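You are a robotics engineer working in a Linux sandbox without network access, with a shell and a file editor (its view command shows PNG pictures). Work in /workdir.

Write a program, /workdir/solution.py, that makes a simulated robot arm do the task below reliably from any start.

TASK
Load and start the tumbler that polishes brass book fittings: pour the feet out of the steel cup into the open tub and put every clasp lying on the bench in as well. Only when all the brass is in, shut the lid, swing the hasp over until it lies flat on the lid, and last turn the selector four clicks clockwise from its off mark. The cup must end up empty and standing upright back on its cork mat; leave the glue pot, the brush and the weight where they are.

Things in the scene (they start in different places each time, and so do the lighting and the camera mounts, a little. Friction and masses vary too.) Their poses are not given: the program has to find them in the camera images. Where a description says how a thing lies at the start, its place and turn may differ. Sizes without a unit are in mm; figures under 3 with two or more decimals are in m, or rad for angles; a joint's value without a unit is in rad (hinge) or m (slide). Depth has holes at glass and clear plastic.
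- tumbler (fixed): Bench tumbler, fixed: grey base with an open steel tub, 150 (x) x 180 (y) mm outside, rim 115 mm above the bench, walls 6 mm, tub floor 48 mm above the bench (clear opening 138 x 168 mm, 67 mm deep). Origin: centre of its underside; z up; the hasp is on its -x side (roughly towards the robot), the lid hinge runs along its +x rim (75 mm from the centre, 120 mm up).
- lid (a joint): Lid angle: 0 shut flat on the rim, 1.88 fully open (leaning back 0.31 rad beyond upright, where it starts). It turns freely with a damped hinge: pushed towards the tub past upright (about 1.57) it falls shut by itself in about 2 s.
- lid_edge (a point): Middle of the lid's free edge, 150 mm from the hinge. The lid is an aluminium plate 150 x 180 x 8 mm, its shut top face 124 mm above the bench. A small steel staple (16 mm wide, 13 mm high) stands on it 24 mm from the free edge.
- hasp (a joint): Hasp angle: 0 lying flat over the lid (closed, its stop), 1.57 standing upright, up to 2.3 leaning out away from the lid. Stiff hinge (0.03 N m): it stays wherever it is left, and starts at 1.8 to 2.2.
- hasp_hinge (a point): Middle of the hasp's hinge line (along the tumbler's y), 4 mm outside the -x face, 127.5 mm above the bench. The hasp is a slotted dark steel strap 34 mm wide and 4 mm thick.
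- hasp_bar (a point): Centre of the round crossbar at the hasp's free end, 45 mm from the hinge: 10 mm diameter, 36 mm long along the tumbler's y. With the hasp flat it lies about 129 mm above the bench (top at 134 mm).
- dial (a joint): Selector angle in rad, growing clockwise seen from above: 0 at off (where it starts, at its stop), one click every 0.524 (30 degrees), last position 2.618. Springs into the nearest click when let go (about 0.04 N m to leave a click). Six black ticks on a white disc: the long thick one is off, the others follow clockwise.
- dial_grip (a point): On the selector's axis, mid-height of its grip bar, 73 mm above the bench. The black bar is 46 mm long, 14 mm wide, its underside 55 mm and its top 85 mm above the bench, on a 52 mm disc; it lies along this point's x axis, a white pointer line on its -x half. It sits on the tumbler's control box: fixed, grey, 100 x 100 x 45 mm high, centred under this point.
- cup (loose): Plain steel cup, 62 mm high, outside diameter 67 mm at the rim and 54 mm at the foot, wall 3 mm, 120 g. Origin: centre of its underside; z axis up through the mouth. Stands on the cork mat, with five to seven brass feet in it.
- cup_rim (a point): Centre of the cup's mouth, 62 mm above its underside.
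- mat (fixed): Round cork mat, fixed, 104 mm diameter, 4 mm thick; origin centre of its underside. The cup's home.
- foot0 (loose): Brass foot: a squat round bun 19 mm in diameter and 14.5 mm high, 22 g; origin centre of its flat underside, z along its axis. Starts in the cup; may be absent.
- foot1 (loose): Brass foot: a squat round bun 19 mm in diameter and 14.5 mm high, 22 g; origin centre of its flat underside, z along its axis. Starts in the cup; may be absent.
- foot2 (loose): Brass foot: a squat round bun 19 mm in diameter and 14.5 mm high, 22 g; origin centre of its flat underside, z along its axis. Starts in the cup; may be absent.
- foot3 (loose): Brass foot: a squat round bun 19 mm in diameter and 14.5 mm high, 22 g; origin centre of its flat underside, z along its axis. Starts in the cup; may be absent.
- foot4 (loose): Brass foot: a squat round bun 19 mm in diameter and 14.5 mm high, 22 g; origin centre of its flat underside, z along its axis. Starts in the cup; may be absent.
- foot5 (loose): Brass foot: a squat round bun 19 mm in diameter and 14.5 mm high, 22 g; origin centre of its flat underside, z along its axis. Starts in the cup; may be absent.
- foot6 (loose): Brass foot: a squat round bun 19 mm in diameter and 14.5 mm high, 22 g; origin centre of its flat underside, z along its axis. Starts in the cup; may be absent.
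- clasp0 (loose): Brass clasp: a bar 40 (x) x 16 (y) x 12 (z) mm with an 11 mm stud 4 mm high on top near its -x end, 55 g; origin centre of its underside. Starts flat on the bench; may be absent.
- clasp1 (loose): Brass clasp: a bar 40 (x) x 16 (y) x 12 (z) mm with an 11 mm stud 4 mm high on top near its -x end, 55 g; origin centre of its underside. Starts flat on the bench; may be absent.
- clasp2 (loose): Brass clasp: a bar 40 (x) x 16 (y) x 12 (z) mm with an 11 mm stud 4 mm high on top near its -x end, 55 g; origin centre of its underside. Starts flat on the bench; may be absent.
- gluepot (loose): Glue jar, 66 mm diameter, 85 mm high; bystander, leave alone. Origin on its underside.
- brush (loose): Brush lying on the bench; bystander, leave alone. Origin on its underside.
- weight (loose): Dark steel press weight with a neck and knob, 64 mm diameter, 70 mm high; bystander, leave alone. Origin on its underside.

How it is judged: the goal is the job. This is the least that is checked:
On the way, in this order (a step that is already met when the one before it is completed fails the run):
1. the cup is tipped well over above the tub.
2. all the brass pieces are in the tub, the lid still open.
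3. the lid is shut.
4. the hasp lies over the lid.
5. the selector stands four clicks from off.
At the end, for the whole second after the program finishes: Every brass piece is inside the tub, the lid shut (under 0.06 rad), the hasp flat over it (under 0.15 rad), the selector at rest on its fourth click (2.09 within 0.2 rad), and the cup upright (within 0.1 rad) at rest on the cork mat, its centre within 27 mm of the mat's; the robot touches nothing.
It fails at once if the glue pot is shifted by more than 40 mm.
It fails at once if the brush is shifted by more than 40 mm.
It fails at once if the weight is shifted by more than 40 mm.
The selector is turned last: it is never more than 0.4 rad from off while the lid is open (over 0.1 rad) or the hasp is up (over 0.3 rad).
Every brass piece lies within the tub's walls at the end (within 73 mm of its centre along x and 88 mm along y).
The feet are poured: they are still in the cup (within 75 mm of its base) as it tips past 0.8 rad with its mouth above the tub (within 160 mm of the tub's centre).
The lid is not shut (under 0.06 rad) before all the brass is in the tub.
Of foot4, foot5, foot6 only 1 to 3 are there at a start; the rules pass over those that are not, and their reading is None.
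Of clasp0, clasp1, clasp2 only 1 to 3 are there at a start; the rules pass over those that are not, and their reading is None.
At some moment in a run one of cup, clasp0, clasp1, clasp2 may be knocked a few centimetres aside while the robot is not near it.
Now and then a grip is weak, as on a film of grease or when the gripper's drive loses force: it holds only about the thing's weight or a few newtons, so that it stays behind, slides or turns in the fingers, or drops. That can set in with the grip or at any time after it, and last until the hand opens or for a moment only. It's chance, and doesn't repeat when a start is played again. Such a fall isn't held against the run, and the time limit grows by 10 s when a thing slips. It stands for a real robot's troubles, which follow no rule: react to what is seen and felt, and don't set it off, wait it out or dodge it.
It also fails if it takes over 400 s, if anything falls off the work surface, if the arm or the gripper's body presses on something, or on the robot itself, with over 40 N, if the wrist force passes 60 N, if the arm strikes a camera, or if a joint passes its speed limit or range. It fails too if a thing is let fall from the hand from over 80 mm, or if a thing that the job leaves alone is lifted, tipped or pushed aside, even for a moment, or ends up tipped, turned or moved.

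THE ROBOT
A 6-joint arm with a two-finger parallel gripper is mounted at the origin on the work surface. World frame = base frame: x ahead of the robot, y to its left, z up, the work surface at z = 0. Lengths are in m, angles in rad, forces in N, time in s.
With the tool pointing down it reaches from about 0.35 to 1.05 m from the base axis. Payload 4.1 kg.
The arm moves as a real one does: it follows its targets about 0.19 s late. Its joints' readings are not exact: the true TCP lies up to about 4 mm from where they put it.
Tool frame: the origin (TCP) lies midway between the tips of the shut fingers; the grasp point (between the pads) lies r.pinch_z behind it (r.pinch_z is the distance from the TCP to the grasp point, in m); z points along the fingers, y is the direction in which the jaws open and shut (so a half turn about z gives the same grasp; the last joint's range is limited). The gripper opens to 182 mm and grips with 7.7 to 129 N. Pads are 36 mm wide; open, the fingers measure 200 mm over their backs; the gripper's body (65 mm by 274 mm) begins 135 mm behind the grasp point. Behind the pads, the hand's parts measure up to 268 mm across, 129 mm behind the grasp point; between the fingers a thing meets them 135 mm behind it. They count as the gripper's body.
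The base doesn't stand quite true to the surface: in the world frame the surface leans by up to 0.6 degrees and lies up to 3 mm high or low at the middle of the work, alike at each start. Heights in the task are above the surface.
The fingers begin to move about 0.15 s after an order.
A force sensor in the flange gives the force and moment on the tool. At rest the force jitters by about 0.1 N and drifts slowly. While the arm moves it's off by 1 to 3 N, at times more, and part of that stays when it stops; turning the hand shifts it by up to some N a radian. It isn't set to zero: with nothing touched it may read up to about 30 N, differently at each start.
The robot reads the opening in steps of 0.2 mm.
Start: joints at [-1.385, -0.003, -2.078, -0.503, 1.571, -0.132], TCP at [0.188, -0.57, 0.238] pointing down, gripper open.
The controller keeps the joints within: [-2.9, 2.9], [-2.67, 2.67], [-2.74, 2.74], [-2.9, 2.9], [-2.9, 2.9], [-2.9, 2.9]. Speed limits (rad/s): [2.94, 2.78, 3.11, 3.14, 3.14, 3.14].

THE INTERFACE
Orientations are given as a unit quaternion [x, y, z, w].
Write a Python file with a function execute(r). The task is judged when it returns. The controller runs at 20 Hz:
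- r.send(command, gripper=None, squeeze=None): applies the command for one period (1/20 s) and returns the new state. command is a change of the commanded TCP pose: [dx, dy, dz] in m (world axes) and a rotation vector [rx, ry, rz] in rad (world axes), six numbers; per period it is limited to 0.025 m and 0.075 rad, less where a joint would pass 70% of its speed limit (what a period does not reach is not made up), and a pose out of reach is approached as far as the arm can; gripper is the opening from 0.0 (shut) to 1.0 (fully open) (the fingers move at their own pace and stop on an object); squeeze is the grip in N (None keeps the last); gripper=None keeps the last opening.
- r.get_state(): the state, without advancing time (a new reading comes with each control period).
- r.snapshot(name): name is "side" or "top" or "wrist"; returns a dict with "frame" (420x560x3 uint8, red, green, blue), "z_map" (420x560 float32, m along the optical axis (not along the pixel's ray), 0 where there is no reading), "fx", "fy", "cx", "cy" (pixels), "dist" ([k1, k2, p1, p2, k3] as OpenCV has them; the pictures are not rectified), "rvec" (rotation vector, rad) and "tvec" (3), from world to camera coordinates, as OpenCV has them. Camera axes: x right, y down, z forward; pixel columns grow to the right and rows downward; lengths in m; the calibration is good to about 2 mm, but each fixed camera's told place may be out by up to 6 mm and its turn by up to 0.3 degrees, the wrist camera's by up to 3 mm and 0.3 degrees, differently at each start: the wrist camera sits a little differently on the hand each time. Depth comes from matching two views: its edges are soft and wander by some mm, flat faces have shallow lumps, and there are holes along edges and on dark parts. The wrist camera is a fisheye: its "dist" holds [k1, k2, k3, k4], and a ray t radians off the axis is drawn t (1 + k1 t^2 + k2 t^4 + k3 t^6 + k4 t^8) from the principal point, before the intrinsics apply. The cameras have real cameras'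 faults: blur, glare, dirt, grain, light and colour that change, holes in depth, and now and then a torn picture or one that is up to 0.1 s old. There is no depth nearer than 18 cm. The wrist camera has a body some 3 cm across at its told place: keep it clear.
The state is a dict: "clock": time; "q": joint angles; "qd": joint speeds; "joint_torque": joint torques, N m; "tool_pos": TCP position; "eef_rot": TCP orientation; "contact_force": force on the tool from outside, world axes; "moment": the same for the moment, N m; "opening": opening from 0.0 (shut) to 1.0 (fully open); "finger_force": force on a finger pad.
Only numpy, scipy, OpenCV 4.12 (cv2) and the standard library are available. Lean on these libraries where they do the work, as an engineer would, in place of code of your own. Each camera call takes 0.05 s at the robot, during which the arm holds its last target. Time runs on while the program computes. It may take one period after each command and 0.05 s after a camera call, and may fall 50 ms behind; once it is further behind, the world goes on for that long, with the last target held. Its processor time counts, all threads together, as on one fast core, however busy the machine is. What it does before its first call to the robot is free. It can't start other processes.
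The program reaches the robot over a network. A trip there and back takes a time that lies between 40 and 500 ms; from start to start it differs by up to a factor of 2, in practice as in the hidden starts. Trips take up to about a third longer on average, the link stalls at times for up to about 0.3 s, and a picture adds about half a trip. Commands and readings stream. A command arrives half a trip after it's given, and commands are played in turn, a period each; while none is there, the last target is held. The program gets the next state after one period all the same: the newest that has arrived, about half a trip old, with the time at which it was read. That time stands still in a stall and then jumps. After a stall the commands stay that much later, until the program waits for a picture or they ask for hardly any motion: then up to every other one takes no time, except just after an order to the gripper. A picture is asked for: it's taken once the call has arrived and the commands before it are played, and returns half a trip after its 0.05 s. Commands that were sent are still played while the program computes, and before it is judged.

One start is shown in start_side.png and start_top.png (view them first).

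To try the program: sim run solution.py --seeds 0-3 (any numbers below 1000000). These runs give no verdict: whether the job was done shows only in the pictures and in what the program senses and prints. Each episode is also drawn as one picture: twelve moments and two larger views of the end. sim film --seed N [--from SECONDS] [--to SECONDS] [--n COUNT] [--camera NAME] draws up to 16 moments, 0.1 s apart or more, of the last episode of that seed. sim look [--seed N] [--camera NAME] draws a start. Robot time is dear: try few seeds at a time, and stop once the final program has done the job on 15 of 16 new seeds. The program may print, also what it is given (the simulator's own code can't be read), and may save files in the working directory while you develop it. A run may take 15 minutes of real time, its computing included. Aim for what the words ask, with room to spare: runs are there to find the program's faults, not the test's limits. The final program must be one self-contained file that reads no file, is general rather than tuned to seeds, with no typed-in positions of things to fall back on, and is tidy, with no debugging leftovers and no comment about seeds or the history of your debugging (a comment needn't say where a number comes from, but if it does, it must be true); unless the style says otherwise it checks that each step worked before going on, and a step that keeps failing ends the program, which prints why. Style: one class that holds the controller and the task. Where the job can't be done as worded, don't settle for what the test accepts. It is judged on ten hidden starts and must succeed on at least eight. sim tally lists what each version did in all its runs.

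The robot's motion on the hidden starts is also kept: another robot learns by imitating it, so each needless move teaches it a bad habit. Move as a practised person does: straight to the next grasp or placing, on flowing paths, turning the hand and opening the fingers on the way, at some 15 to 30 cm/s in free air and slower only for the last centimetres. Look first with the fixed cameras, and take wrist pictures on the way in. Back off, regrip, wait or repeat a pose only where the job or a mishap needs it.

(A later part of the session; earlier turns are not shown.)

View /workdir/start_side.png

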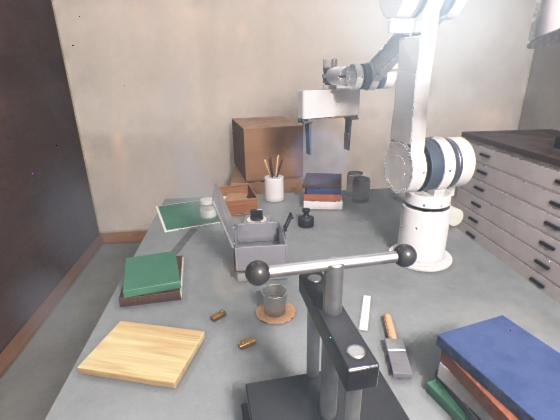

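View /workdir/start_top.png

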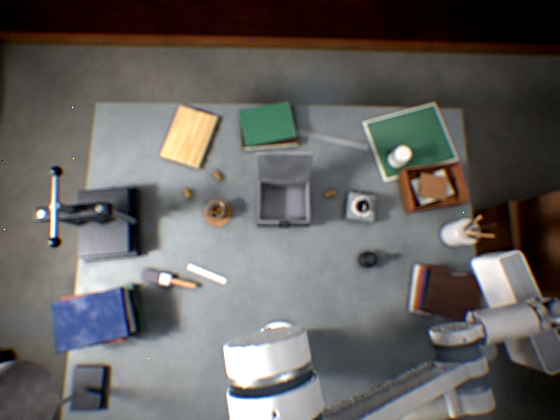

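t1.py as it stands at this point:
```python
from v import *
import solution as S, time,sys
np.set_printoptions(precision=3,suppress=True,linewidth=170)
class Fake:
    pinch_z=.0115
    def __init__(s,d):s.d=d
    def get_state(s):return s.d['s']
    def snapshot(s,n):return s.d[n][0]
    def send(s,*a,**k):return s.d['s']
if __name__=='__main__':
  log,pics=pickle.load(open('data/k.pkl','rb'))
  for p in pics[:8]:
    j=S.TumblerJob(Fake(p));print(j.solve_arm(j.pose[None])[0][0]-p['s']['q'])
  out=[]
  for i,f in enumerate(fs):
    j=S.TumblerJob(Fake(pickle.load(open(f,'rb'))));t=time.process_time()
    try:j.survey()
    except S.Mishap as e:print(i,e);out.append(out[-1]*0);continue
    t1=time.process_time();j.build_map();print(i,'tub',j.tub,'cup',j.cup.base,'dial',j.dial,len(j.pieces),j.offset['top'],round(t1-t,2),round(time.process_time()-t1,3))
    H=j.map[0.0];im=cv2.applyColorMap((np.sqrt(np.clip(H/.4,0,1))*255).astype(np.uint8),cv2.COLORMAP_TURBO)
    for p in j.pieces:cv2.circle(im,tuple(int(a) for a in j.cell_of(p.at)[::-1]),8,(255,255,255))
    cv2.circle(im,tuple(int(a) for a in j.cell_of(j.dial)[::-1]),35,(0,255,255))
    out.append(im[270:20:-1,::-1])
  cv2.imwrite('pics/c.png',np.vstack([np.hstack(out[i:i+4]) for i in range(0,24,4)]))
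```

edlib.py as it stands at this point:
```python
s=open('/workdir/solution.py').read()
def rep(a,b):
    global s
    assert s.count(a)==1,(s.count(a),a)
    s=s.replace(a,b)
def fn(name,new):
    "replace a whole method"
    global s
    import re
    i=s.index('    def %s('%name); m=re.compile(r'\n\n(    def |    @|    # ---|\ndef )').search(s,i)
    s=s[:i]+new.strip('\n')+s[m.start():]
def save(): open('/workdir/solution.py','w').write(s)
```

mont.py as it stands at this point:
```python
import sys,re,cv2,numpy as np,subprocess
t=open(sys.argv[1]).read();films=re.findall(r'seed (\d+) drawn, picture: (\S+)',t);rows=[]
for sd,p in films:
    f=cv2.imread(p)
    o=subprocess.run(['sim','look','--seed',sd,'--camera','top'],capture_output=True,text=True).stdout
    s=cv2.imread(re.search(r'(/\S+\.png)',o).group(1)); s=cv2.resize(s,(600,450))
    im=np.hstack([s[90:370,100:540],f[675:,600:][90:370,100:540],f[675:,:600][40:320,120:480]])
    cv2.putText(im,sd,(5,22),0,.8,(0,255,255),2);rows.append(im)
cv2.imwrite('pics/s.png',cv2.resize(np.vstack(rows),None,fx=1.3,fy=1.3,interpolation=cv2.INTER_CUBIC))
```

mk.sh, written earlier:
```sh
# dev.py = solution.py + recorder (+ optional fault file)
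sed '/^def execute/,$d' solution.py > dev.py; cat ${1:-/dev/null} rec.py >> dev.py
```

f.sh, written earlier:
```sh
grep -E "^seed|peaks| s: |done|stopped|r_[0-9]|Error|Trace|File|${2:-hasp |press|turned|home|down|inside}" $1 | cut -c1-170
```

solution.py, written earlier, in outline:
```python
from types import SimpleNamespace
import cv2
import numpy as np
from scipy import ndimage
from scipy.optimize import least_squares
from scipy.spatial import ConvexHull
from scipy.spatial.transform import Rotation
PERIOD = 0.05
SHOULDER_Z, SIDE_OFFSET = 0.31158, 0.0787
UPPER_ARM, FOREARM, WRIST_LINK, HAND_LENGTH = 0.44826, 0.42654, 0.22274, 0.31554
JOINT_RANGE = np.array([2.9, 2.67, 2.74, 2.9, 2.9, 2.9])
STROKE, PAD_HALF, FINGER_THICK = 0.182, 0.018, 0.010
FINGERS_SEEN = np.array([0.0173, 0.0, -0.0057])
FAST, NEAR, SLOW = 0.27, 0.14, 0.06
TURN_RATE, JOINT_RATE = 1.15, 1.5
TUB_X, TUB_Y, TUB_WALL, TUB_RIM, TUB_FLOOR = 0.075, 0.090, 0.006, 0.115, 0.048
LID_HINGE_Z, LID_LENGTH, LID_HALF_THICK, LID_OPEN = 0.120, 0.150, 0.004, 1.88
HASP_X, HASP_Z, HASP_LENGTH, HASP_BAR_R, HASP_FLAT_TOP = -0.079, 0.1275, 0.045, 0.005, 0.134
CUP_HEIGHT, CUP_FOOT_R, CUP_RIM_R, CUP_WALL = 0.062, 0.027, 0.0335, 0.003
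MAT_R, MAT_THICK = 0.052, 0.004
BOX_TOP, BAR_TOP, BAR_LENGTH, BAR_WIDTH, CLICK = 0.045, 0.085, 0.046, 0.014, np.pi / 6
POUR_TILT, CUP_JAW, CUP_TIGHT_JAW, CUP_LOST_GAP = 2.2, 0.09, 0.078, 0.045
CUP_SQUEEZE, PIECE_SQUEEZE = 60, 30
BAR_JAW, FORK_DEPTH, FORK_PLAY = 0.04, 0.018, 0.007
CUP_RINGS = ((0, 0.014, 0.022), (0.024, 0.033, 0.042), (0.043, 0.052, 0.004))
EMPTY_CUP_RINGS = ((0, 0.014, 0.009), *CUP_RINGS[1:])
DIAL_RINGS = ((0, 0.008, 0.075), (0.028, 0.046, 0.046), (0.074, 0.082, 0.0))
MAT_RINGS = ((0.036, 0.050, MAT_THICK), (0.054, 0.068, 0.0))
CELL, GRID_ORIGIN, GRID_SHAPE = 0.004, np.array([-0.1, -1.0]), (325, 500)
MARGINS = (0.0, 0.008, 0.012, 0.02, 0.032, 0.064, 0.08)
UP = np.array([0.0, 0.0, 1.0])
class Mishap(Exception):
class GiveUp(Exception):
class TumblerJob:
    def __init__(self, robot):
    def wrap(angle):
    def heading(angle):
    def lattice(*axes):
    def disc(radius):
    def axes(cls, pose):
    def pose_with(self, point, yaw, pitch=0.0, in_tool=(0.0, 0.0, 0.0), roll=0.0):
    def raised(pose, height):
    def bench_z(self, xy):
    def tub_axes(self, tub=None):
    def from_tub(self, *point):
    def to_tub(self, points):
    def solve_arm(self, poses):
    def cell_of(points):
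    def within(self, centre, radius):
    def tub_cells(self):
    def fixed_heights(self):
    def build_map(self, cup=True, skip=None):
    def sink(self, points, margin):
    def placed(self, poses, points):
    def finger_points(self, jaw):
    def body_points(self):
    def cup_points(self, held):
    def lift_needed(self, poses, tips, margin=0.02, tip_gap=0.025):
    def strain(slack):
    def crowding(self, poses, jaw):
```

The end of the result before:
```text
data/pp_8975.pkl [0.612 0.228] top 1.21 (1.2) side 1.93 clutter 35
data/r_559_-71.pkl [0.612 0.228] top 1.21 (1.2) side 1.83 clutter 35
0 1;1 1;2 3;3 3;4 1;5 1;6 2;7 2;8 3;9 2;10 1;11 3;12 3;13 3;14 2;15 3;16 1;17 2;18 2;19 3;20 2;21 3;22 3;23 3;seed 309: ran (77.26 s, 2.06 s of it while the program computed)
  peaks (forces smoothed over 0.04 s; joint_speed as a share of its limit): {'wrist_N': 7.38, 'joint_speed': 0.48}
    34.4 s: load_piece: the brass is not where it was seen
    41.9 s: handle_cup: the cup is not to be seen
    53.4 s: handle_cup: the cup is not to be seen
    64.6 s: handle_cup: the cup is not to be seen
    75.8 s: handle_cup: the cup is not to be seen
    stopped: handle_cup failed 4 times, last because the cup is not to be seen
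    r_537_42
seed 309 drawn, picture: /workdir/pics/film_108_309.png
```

```bash
cd /workdir && cat > t16.py <<'EOF'
from t1 import *
from solution import *
log,pics=pickle.load(open('data/%s.pkl'%sys.argv[1],'rb'))
j=S.TumblerJob(Fake({'s':pics[0][2],'top':[pics[0][1]],'side':[pics[1][1]]}));j.survey();home=j.cup;ims=[]
for n,p,st,d in pics[2:]:
    if st['clock']<float(sys.argv[2]) or st['clock']>float(sys.argv[3]):continue
    j.r.d[n]=[p];j.r.d['s']=st;j.state=st;j.pose=d['pose'];j.rotation=R.from_quat(st['eef_rot']);j.tub=d['tub']
    v=j.look(n);pts=j.cup_like(v,900 if n=='wrist' else 80)
    print(n,round(st['clock'],1),j.pose,'cup',j.cup.base,j.cup.axis,None if pts is None else (len(pts),pts.mean(0),j.outline(pts[:,:2])[2:],pts[:,2].max()))
    if n=='wrist':
        j.inspect();print('   ->',j.cup.base,j.cup.axis);ims.append(p['frame'][:,:,::-1])
j.build_map();H=j.map[0.0];im=cv2.applyColorMap((np.sqrt(np.clip(H/.4,0,1))*255).astype(np.uint8),cv2.COLORMAP_TURBO)[270:20:-1,::-1]
cv2.imwrite('pics/a.png',np.hstack(ims[:2]+[cv2.resize(im,(840,420))]))
EOF
OMP_NUM_THREADS=1 python3 t16.py r_537_42 30 45
```

View /workdir/pics/a.png

```text
wrist 33.5 [0.676 0.318 0.077 0.3   0.    0.   ] cup [0.42  0.276 0.007] [0. 0. 1.] (1446, array([0.693, 0.327, 0.056], dtype=float32), (0.09196385192871094, 0.027216333389282227), np.float32(0.14436576))
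   -> [0.66  0.327 0.047] [ 0.996 -0.053  0.077]
top 34.0 [0.676 0.318 0.077 0.3   0.    0.   ] cup [0.66  0.327 0.047] [ 0.996 -0.053  0.077] (177, array([ 0.133, -0.668,  0.098], dtype=float32), (0.07084416961669922, 0.04105051040649414), np.float32(0.10879028))
side 34.4 [0.676 0.318 0.077 0.3   0.    0.   ] cup [0.66  0.327 0.047] [ 0.996 -0.053  0.077] None
wrist 36.0 [ 0.694  0.323  0.161  0.004 -0.278  0.   ] cup [0.66  0.327 0.047] [ 0.996 -0.053  0.077] None
   -> [0.66  0.327 0.047] [ 0.996 -0.053  0.077]
top 36.4 [ 0.694  0.323  0.161  0.004 -0.278  0.   ] cup [0.66  0.327 0.047] [ 0.996 -0.053  0.077] (174, array([ 0.133, -0.668,  0.098], dtype=float32), (0.06918252563476562, 0.05680902099609375), np.float32(0.10967946))
wrist 41.9 [ 0.105 -0.676  0.22   0.3    0.     0.   ] cup [0.66  0.327 0.047] [ 0.996 -0.053  0.077] None
   -> [0.66  0.327 0.047] [ 0.996 -0.053  0.077]
```

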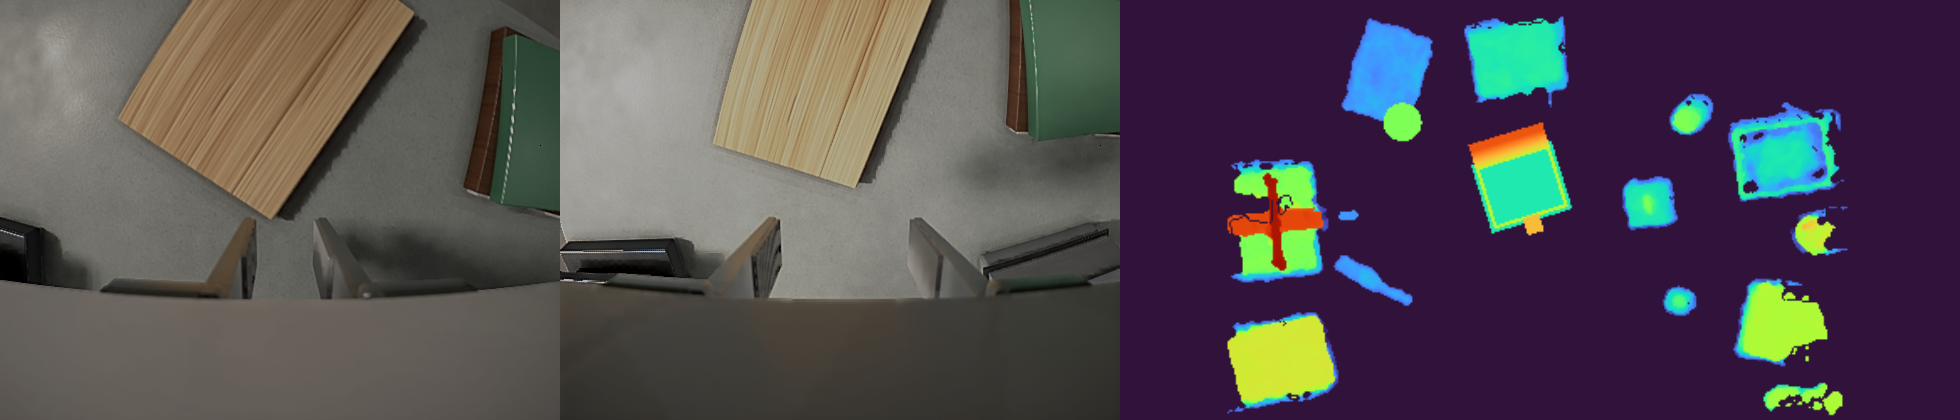

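```bash
cd /workdir && cat > t17.py <<'EOF'
from t1 import *
from solution import *
import glob,os
rows=[]
for f in sorted(glob.glob('data/r_*.pkl')):
    log,pics=pickle.load(open(f,'rb'))
    if len(pics[2][3]['pose'])!=6 or 'lid_open' not in pics[2][3]:continue
    j=S.TumblerJob(Fake({'s':pics[0][2],'top':[pics[0][1]],'side':[pics[1][1]]}));j.survey()
    for n,p,st,d in pics[2:]:
        if n!='wrist' or st['finger_force']>20:continue
        j.r.d[n]=[p];j.r.d['s']=st;j.state=st;j.pose=d['pose'];j.rotation=R.from_quat(st['eef_rot']);j.tub=d['tub'];j.lid_open=d['lid_open']
        v=j.look(n)
        if v.shows_bench:j.bench=v.plane
        pts=j.cup_like(v,900)
        if pts is None:continue
        c,_,L,W=j.outline(pts[:,:2]);loc=(pts-j.pose[:3])@j.axes(j.pose)
        rows.append((W,L,len(pts),np.hypot(*(c-j.mat[:2])),f,st['clock'],np.median(loc,0),(pts[:,2].max())))
print(len(rows))
for r in sorted(rows,key=lambda r:r[0]):
    if r[0]<.055 or r[3]>.12:print('W %.3f L %.3f n %d from mat %.2f %s t %.0f'%r[:6],r[6],'%.3f'%r[7])
EOF
OMP_NUM_THREADS=1 python3 t17.py
```

```text
156
W 0.024 L 0.061 n 1273 from mat 1.09 data/r_600_4.pkl t 1 [0.083 0.166 0.147] 0.105
W 0.024 L 0.051 n 1108 from mat 1.20 data/r_556_-29.pkl t 2 [0.086 0.171 0.143] 0.106
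W 0.026 L 0.047 n 983 from mat 0.43 data/r_596_-18.pkl t 1 [0.086 0.169 0.146] 0.105
W 0.026 L 0.048 n 1123 from mat 0.43 data/r_595_-18.pkl t 1 [0.085 0.167 0.147] 0.105
W 0.026 L 0.062 n 1394 from mat 1.09 data/r_599_46.pkl t 1 [0.083 0.164 0.139] 0.107
W 0.026 L 0.047 n 1003 from mat 0.56 data/r_567_-55.pkl t 2 [0.087 0.168 0.141] 0.107
W 0.027 L 0.092 n 1446 from mat 0.26 data/r_537_42.pkl t 34 [ 0.021 -0.003  0.054] 0.144
W 0.030 L 0.057 n 1218 from mat 0.43 data/r_596_-17.pkl t 1 [0.084 0.168 0.142] 0.105
W 0.032 L 0.065 n 1118 from mat 0.02 data/r_595_-18.pkl t 29 [ 0.168 -0.028  0.024] 0.065
W 0.035 L 0.063 n 1420 from mat 1.11 data/r_505_-89.pkl t 1 [0.083 0.173 0.141] 0.104
W 0.036 L 0.070 n 1292 from mat 1.11 data/r_502_-90.pkl t 1 [0.085 0.176 0.136] 0.104
W 0.039 L 0.062 n 1356 from mat 0.03 data/r_552_74.pkl t 22 [-0.061  0.02   0.051] 0.081
W 0.041 L 0.060 n 1436 from mat 0.03 data/r_552_75.pkl t 22 [-0.062  0.02   0.051] 0.098
W 0.044 L 0.080 n 2475 from mat 0.01 data/r_596_-18.pkl t 25 [-0.044  0.145  0.033] 0.092
W 0.046 L 0.048 n 1493 from mat 0.65 data/r_557_-77.pkl t 1 [0.087 0.176 0.134] 0.106
W 0.047 L 0.052 n 1342 from mat 0.65 data/r_551_-73.pkl t 1 [0.089 0.178 0.134] 0.106
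W 0.053 L 0.074 n 3565 from mat 0.31 data/r_544_3.pkl t 15 [-0.034 -0.001  0.05 ] 0.141
W 0.055 L 0.071 n 3211 from mat 0.31 data/r_544_5.pkl t 15 [-0.034  0.     0.044] 0.139
W 0.063 L 0.074 n 3001 from mat 0.31 data/r_544_3.pkl t 19 [-0.069 -0.006  0.113] 0.112
W 0.063 L 0.074 n 3017 from mat 0.31 data/r_544_3.pkl t 17 [-0.068 -0.007  0.116] 0.111
W 0.065 L 0.081 n 2351 from mat 0.48 data/r_510_69.pkl t 14 [ 0.016 -0.004  0.173] 0.118
W 0.065 L 0.071 n 2198 from mat 0.14 data/r_551_-73.pkl t 11 [ 0.033 -0.005  0.176] 0.113
W 0.065 L 0.073 n 2203 from mat 0.14 data/r_557_-77.pkl t 11 [ 0.029 -0.002  0.177] 0.112
W 0.066 L 0.072 n 2885 from mat 0.31 data/r_544_5.pkl t 16 [-0.068 -0.009  0.112] 0.113
W 0.066 L 0.070 n 3006 from mat 0.31 data/r_544_3.pkl t 19 [-0.068 -0.006  0.112] 0.112
W 0.066 L 0.071 n 3001 from mat 0.31 data/r_544_3.pkl t 20 [-0.069 -0.007  0.114] 0.113
W 0.067 L 0.070 n 1897 from mat 0.30 data/r_544_5.pkl t 19 [0.007 0.008 0.106] 0.114
W 0.067 L 0.069 n 2989 from mat 0.30 data/r_544_3.pkl t 18 [-0.068 -0.006  0.114] 0.112
W 0.068 L 0.078 n 3805 from mat 0.12 data/r_596_-18.pkl t 14 [-0.011  0.     0.088] 0.065
W 0.068 L 0.077 n 3458 from mat 0.12 data/r_595_-18.pkl t 11 [ 0.028 -0.001  0.087] 0.067
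W 0.068 L 0.072 n 4703 from mat 0.13 data/r_596_-18.pkl t 12 [ 0.036 -0.002  0.082] 0.067
W 0.069 L 0.070 n 4061 from mat 0.47 data/r_510_69.pkl t 16 [-0.027  0.006  0.089] 0.117
W 0.069 L 0.072 n 2849 from mat 0.15 data/r_551_-73.pkl t 15 [-0.015 -0.008  0.116] 0.115
W 0.069 L 0.072 n 2954 from mat 0.14 data/r_551_-73.pkl t 18 [-0.014 -0.009  0.119] 0.114
W 0.069 L 0.086 n 4822 from mat 0.13 data/r_595_-18.pkl t 9 [0.105 0.016 0.064] 0.067
W 0.069 L 0.072 n 2934 from mat 0.30 data/r_544_3.pkl t 17 [-0.069 -0.006  0.114] 0.112
W 0.072 L 0.072 n 2744 from mat 0.14 data/r_557_-77.pkl t 15 [-0.016  0.001  0.121] 0.114
W 0.073 L 0.076 n 4550 from mat 0.12 data/r_596_-18.pkl t 9 [0.103 0.017 0.062] 0.067
```

```bash
cd /workdir && cat > e.py <<'EOF'
from edlib import *
fn('cup_like','''
    def cup_like(self, view, least):
        """Points of the biggest cup-sized thing near the mat or the tub where the map has none, or None."""
        cells = self.cell_of(view.points)
        ground = cv2.dilate(self.fixed_heights(), self.disc(0.008))[cells]
        about = self.in_reach & (self.within(self.mat, 0.3) | self.within(self.tub, 0.3))
        proud = (view.height > ground + 0.017) & (view.height < 0.14) & about[cells]
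        groups = [index for index in self.clusters(view, proud, least)
                  if all(0.045 < side < 0.13 for side in self.outline(view.points[index, :2])[2:])]
        return view.points[max(groups, key=len)] if groups else None
''')
save()
EOF
python3 e.py; awk 'length>120' solution.py; OMP_NUM_THREADS=1 python3 t17.py | head -6; OMP_NUM_THREADS=1 python3 t16.py r_537_42 30 37; cp solution.py final4.py; sim run solution.py --seeds 309,400-402 > o1.txt 2>&1; grep -v "drawn\|printed:" o1.txt | cut -c1-200; sim tally | tail -1; python3 mont.py o1.txt
```

View /workdir/pics/s.png

```text
140
W 0.053 L 0.074 n 3565 from mat 0.31 data/r_544_3.pkl t 15 [-0.034 -0.001  0.05 ] 0.141
W 0.055 L 0.071 n 3211 from mat 0.31 data/r_544_5.pkl t 15 [-0.034  0.     0.044] 0.139
W 0.063 L 0.074 n 3001 from mat 0.31 data/r_544_3.pkl t 19 [-0.069 -0.006  0.113] 0.112
W 0.063 L 0.074 n 3017 from mat 0.31 data/r_544_3.pkl t 17 [-0.068 -0.007  0.116] 0.111
W 0.065 L 0.081 n 2351 from mat 0.48 data/r_510_69.pkl t 14 [ 0.016 -0.004  0.173] 0.118
wrist 33.5 [0.676 0.318 0.077 0.3   0.    0.   ] cup [0.42  0.276 0.007] [0. 0. 1.] None
   -> [0.42  0.276 0.007] [0. 0. 1.]
top 34.0 [0.676 0.318 0.077 0.3   0.    0.   ] cup [0.42  0.276 0.007] [0. 0. 1.] None
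side 34.4 [0.676 0.318 0.077 0.3   0.    0.   ] cup [0.42  0.276 0.007] [0. 0. 1.] None
wrist 36.0 [ 0.694  0.323  0.161  0.004 -0.278  0.   ] cup [0.42  0.276 0.007] [0. 0. 1.] None
   -> [0.42  0.276 0.007] [0. 0. 1.]
top 36.4 [ 0.694  0.323  0.161  0.004 -0.278  0.   ] cup [0.42  0.276 0.007] [0. 0. 1.] None
seed 309: ran (60.59 s, 1.43 s of it while the program computed)
  peaks (forces smoothed over 0.04 s; joint_speed as a share of its limit): {'wrist_N': 7.28, 'joint_speed': 0.47}
    41.7 s: the cup is not seen on the middle of its mat
    done at 59.2 s: cup emptied, 1 piece(s) loaded from the bench
seed 400: ran (57.3 s, 1.58 s of it while the program computed)
  peaks (forces smoothed over 0.04 s; joint_speed as a share of its limit): {'wrist_N': 7.09, 'joint_speed': 0.47}
    37.5 s: load_piece: the brass is not where it was seen
    done at 55.9 s: cup emptied, 2 piece(s) loaded from the bench
seed 401: ran (66.41 s, 1.58 s of it while the program computed)
  peaks (forces smoothed over 0.04 s; joint_speed as a share of its limit): {'wrist_N': 7.84, 'joint_speed': 0.48}
    33.7 s: load_piece: the load slipped out of the fingers
    done at 65.0 s: cup emptied, 3 piece(s) loaded from the bench
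seed 402: ran (53.17 s, 1.32 s of it while the program computed)
  peaks (forces smoothed over 0.04 s; joint_speed as a share of its limit): {'wrist_N': 7.58, 'joint_speed': 0.48}
    done at 51.7 s: cup emptied, 2 piece(s) loaded from the bench
4 run
version 33, solution.py as it stands: 4 runs, on seeds 309,400-402; peak wrist force 8 N, highest fall 42 mm, largest shift of a thing to be left alone 0 mm
```

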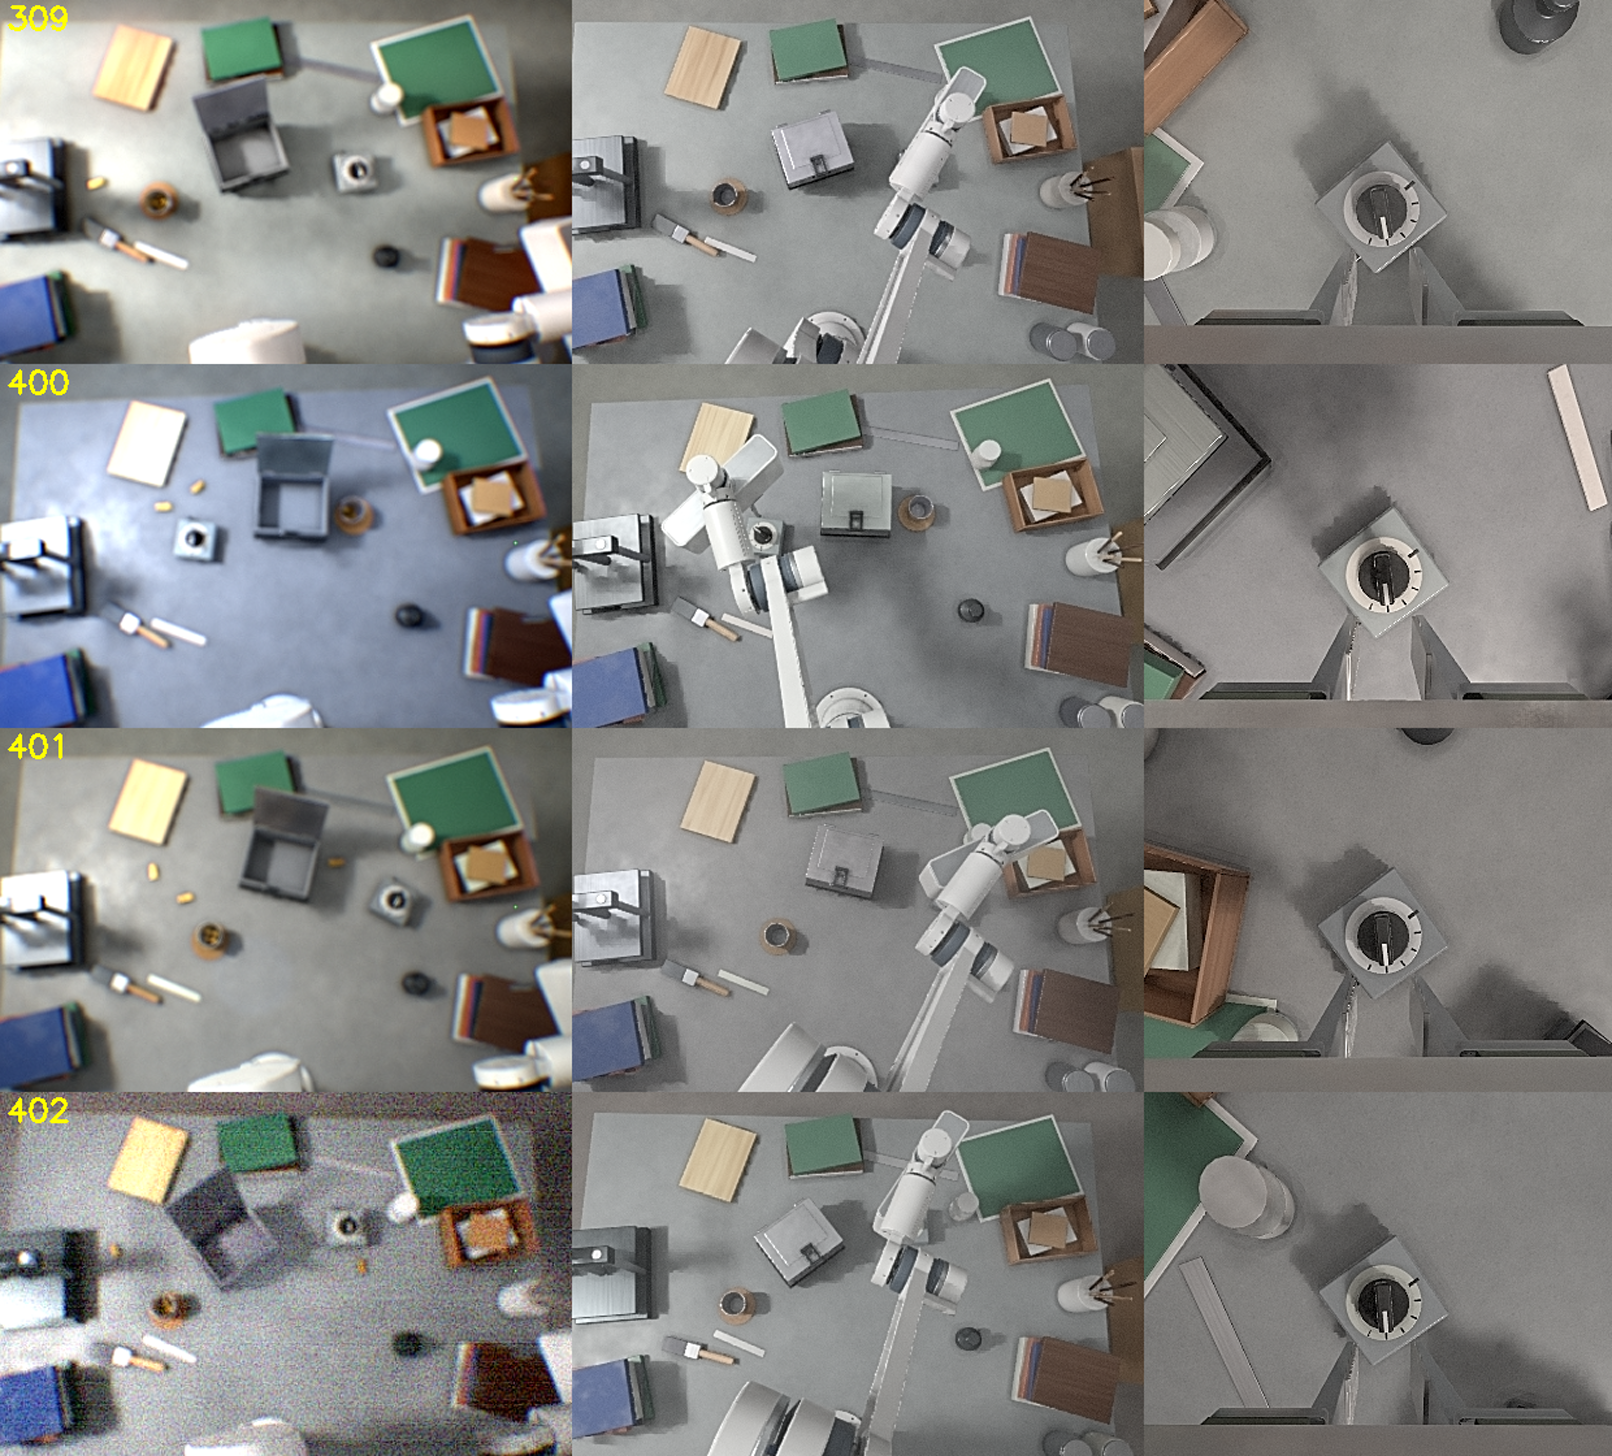

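```bash
cd /workdir && p=$(sim film --seed 400 --from 34.5 --to 40.5 --n 6 --camera wrist | grep -o '/.*png'); cp $p pics/a.png; sim run solution.py --seeds 403-406 > o2.txt 2>&1; grep -v "drawn\|printed:" o2.txt | cut -c1-200; sim tally | tail -1; python3 mont.py o2.txt
```

View /workdir/pics/a.png

View /workdir/pics/s.png

```text
seed 403: ran (72.75 s, 1.7 s of it while the program computed)
  peaks (forces smoothed over 0.04 s; joint_speed as a share of its limit): {'wrist_N': 9.95, 'joint_speed': 0.48}
    54.3 s: the cup is not seen on the middle of its mat
    done at 71.3 s: cup emptied, 3 piece(s) loaded from the bench
seed 404: ran (69.59 s, 1.72 s of it while the program computed)
  peaks (forces smoothed over 0.04 s; joint_speed as a share of its limit): {'wrist_N': 7.17, 'joint_speed': 0.47}
    34.6 s: load_piece: the load slipped out of the fingers
    done at 68.1 s: cup emptied, 3 piece(s) loaded from the bench
seed 405: ran (58.11 s, 1.95 s of it while the program computed)
  peaks (forces smoothed over 0.04 s; joint_speed as a share of its limit): {'wrist_N': 7.02, 'joint_speed': 0.48}
    25.6 s: load_piece: the brass is not where it was seen
    30.3 s: load_piece: the brass is not where it was seen
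    35.6 s: load_piece: the brass is not where it was seen
    done at 56.6 s: cup emptied, 0 piece(s) loaded from the bench
seed 406: ran (57.66 s, 1.41 s of it while the program computed)
  peaks (forces smoothed over 0.04 s; joint_speed as a share of its limit): {'wrist_N': 6.58, 'joint_speed': 0.48}
    31.8 s: load_piece: the load slipped out of the fingers
    done at 56.2 s: cup emptied, 1 piece(s) loaded from the bench
4 run
version 33, solution.py as it stands: 8 runs, on seeds 309,400-406; peak wrist force 10 N, highest fall 42 mm, largest shift of a thing to be left alone 0 mm
```

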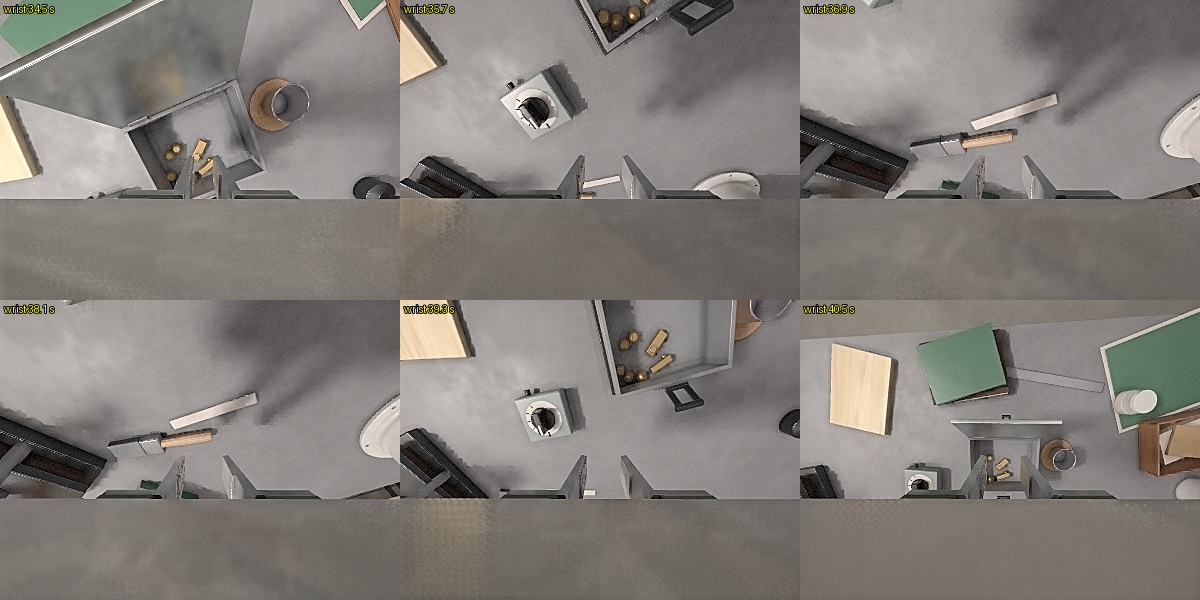

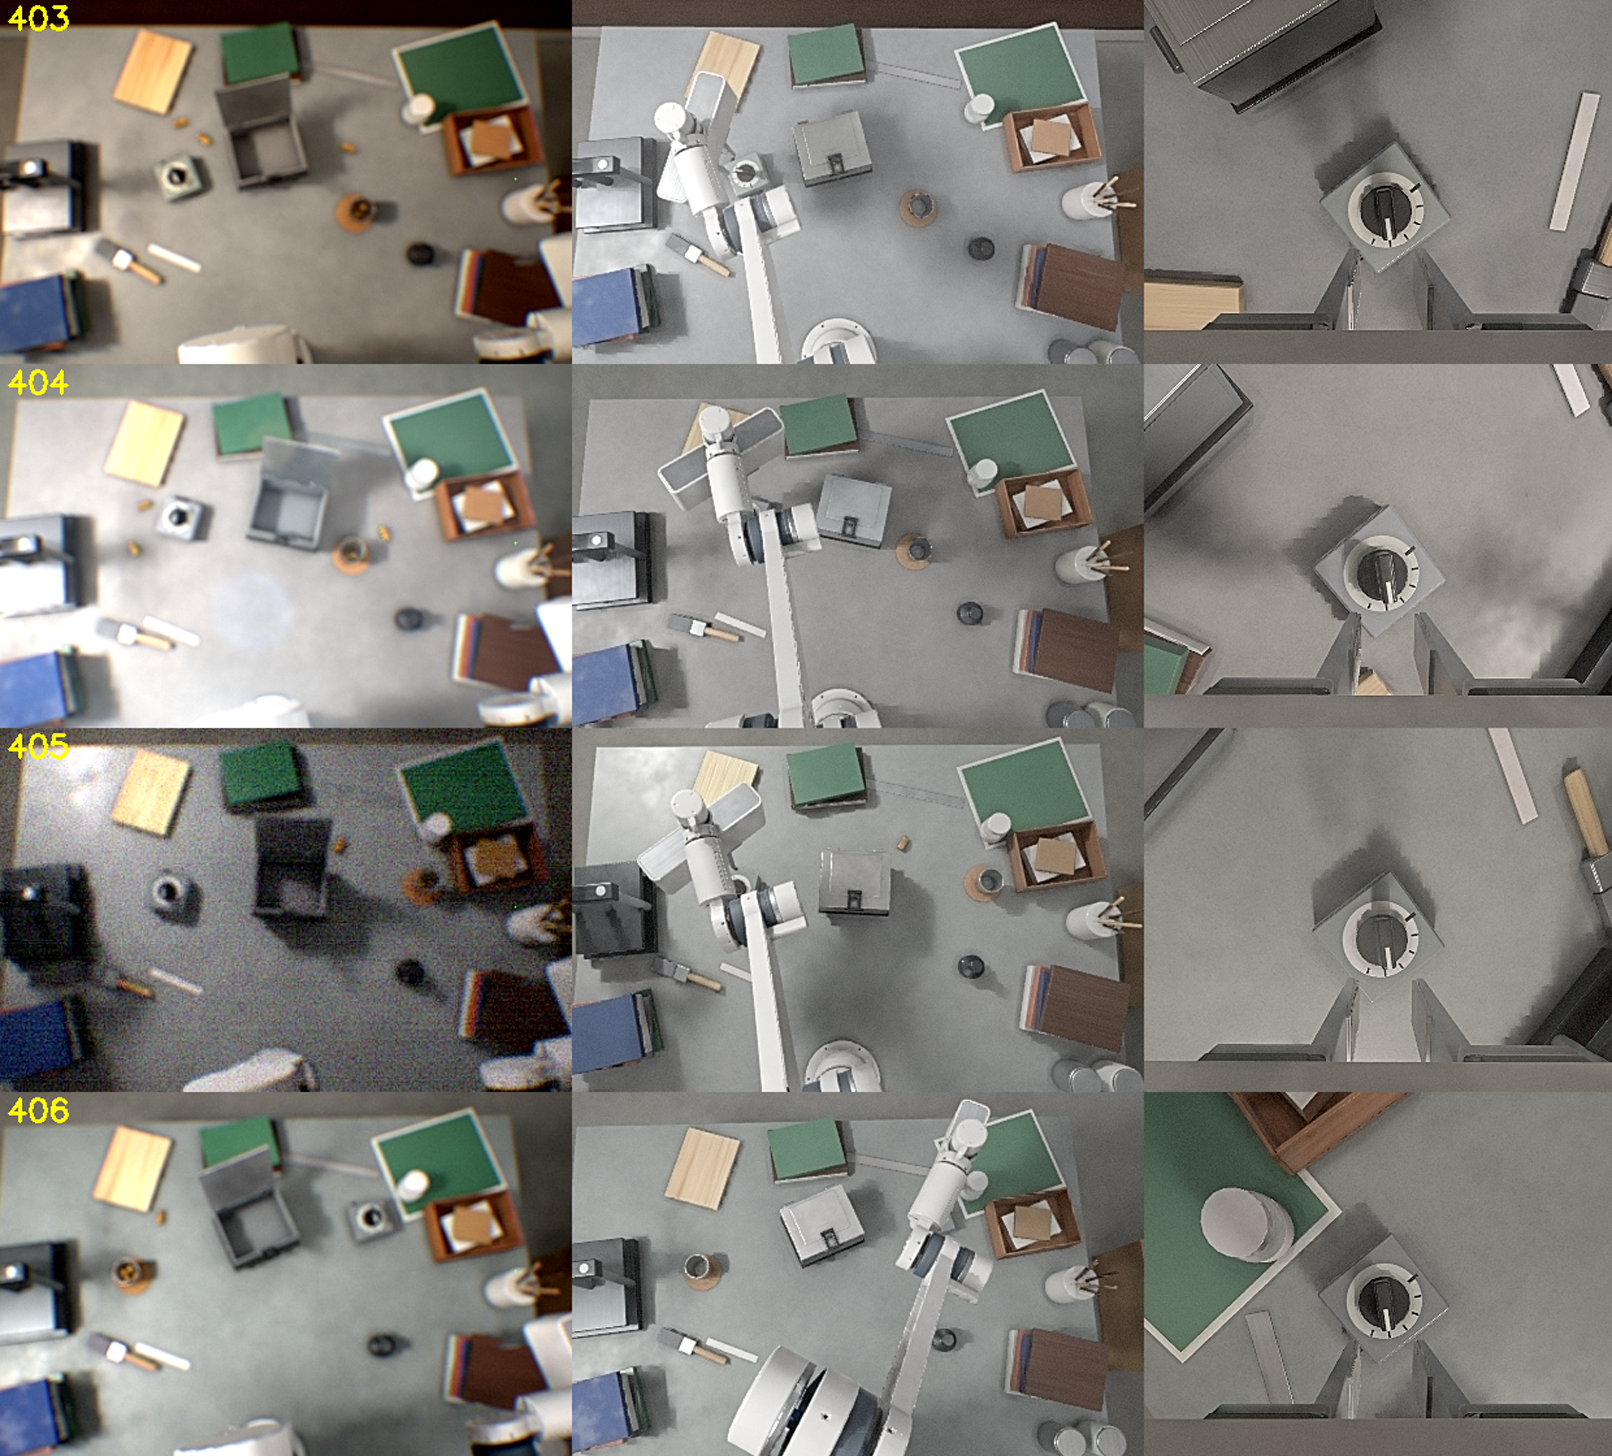

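```bash
cd /workdir && p=$(sim film --seed 405 --from 23 --to 39 --n 16 --camera wrist | grep -o '/.*png'); cp $p pics/a.png; sh mk.sh; sim run dev.py --seeds 405 > o.txt 2>&1; sh f.sh o.txt
```

View /workdir/pics/a.png

```text
seed 405: ran (55.56 s, 1.93 s of it while the program computed)
  peaks (forces smoothed over 0.04 s; joint_speed as a share of its limit): {'wrist_N': 5.92, 'joint_speed': 0.48}
    25.4 s: load_piece: the brass is not where it was seen
    30.7 s: load_piece: the brass is not where it was seen
    35.8 s: load_piece: the brass is not where it was seen
    done at 54.1 s: cup emptied, 0 piece(s) loaded from the bench
    r_525_-30
seed 405 drawn, picture: /workdir/pics/film_117_405.png
```

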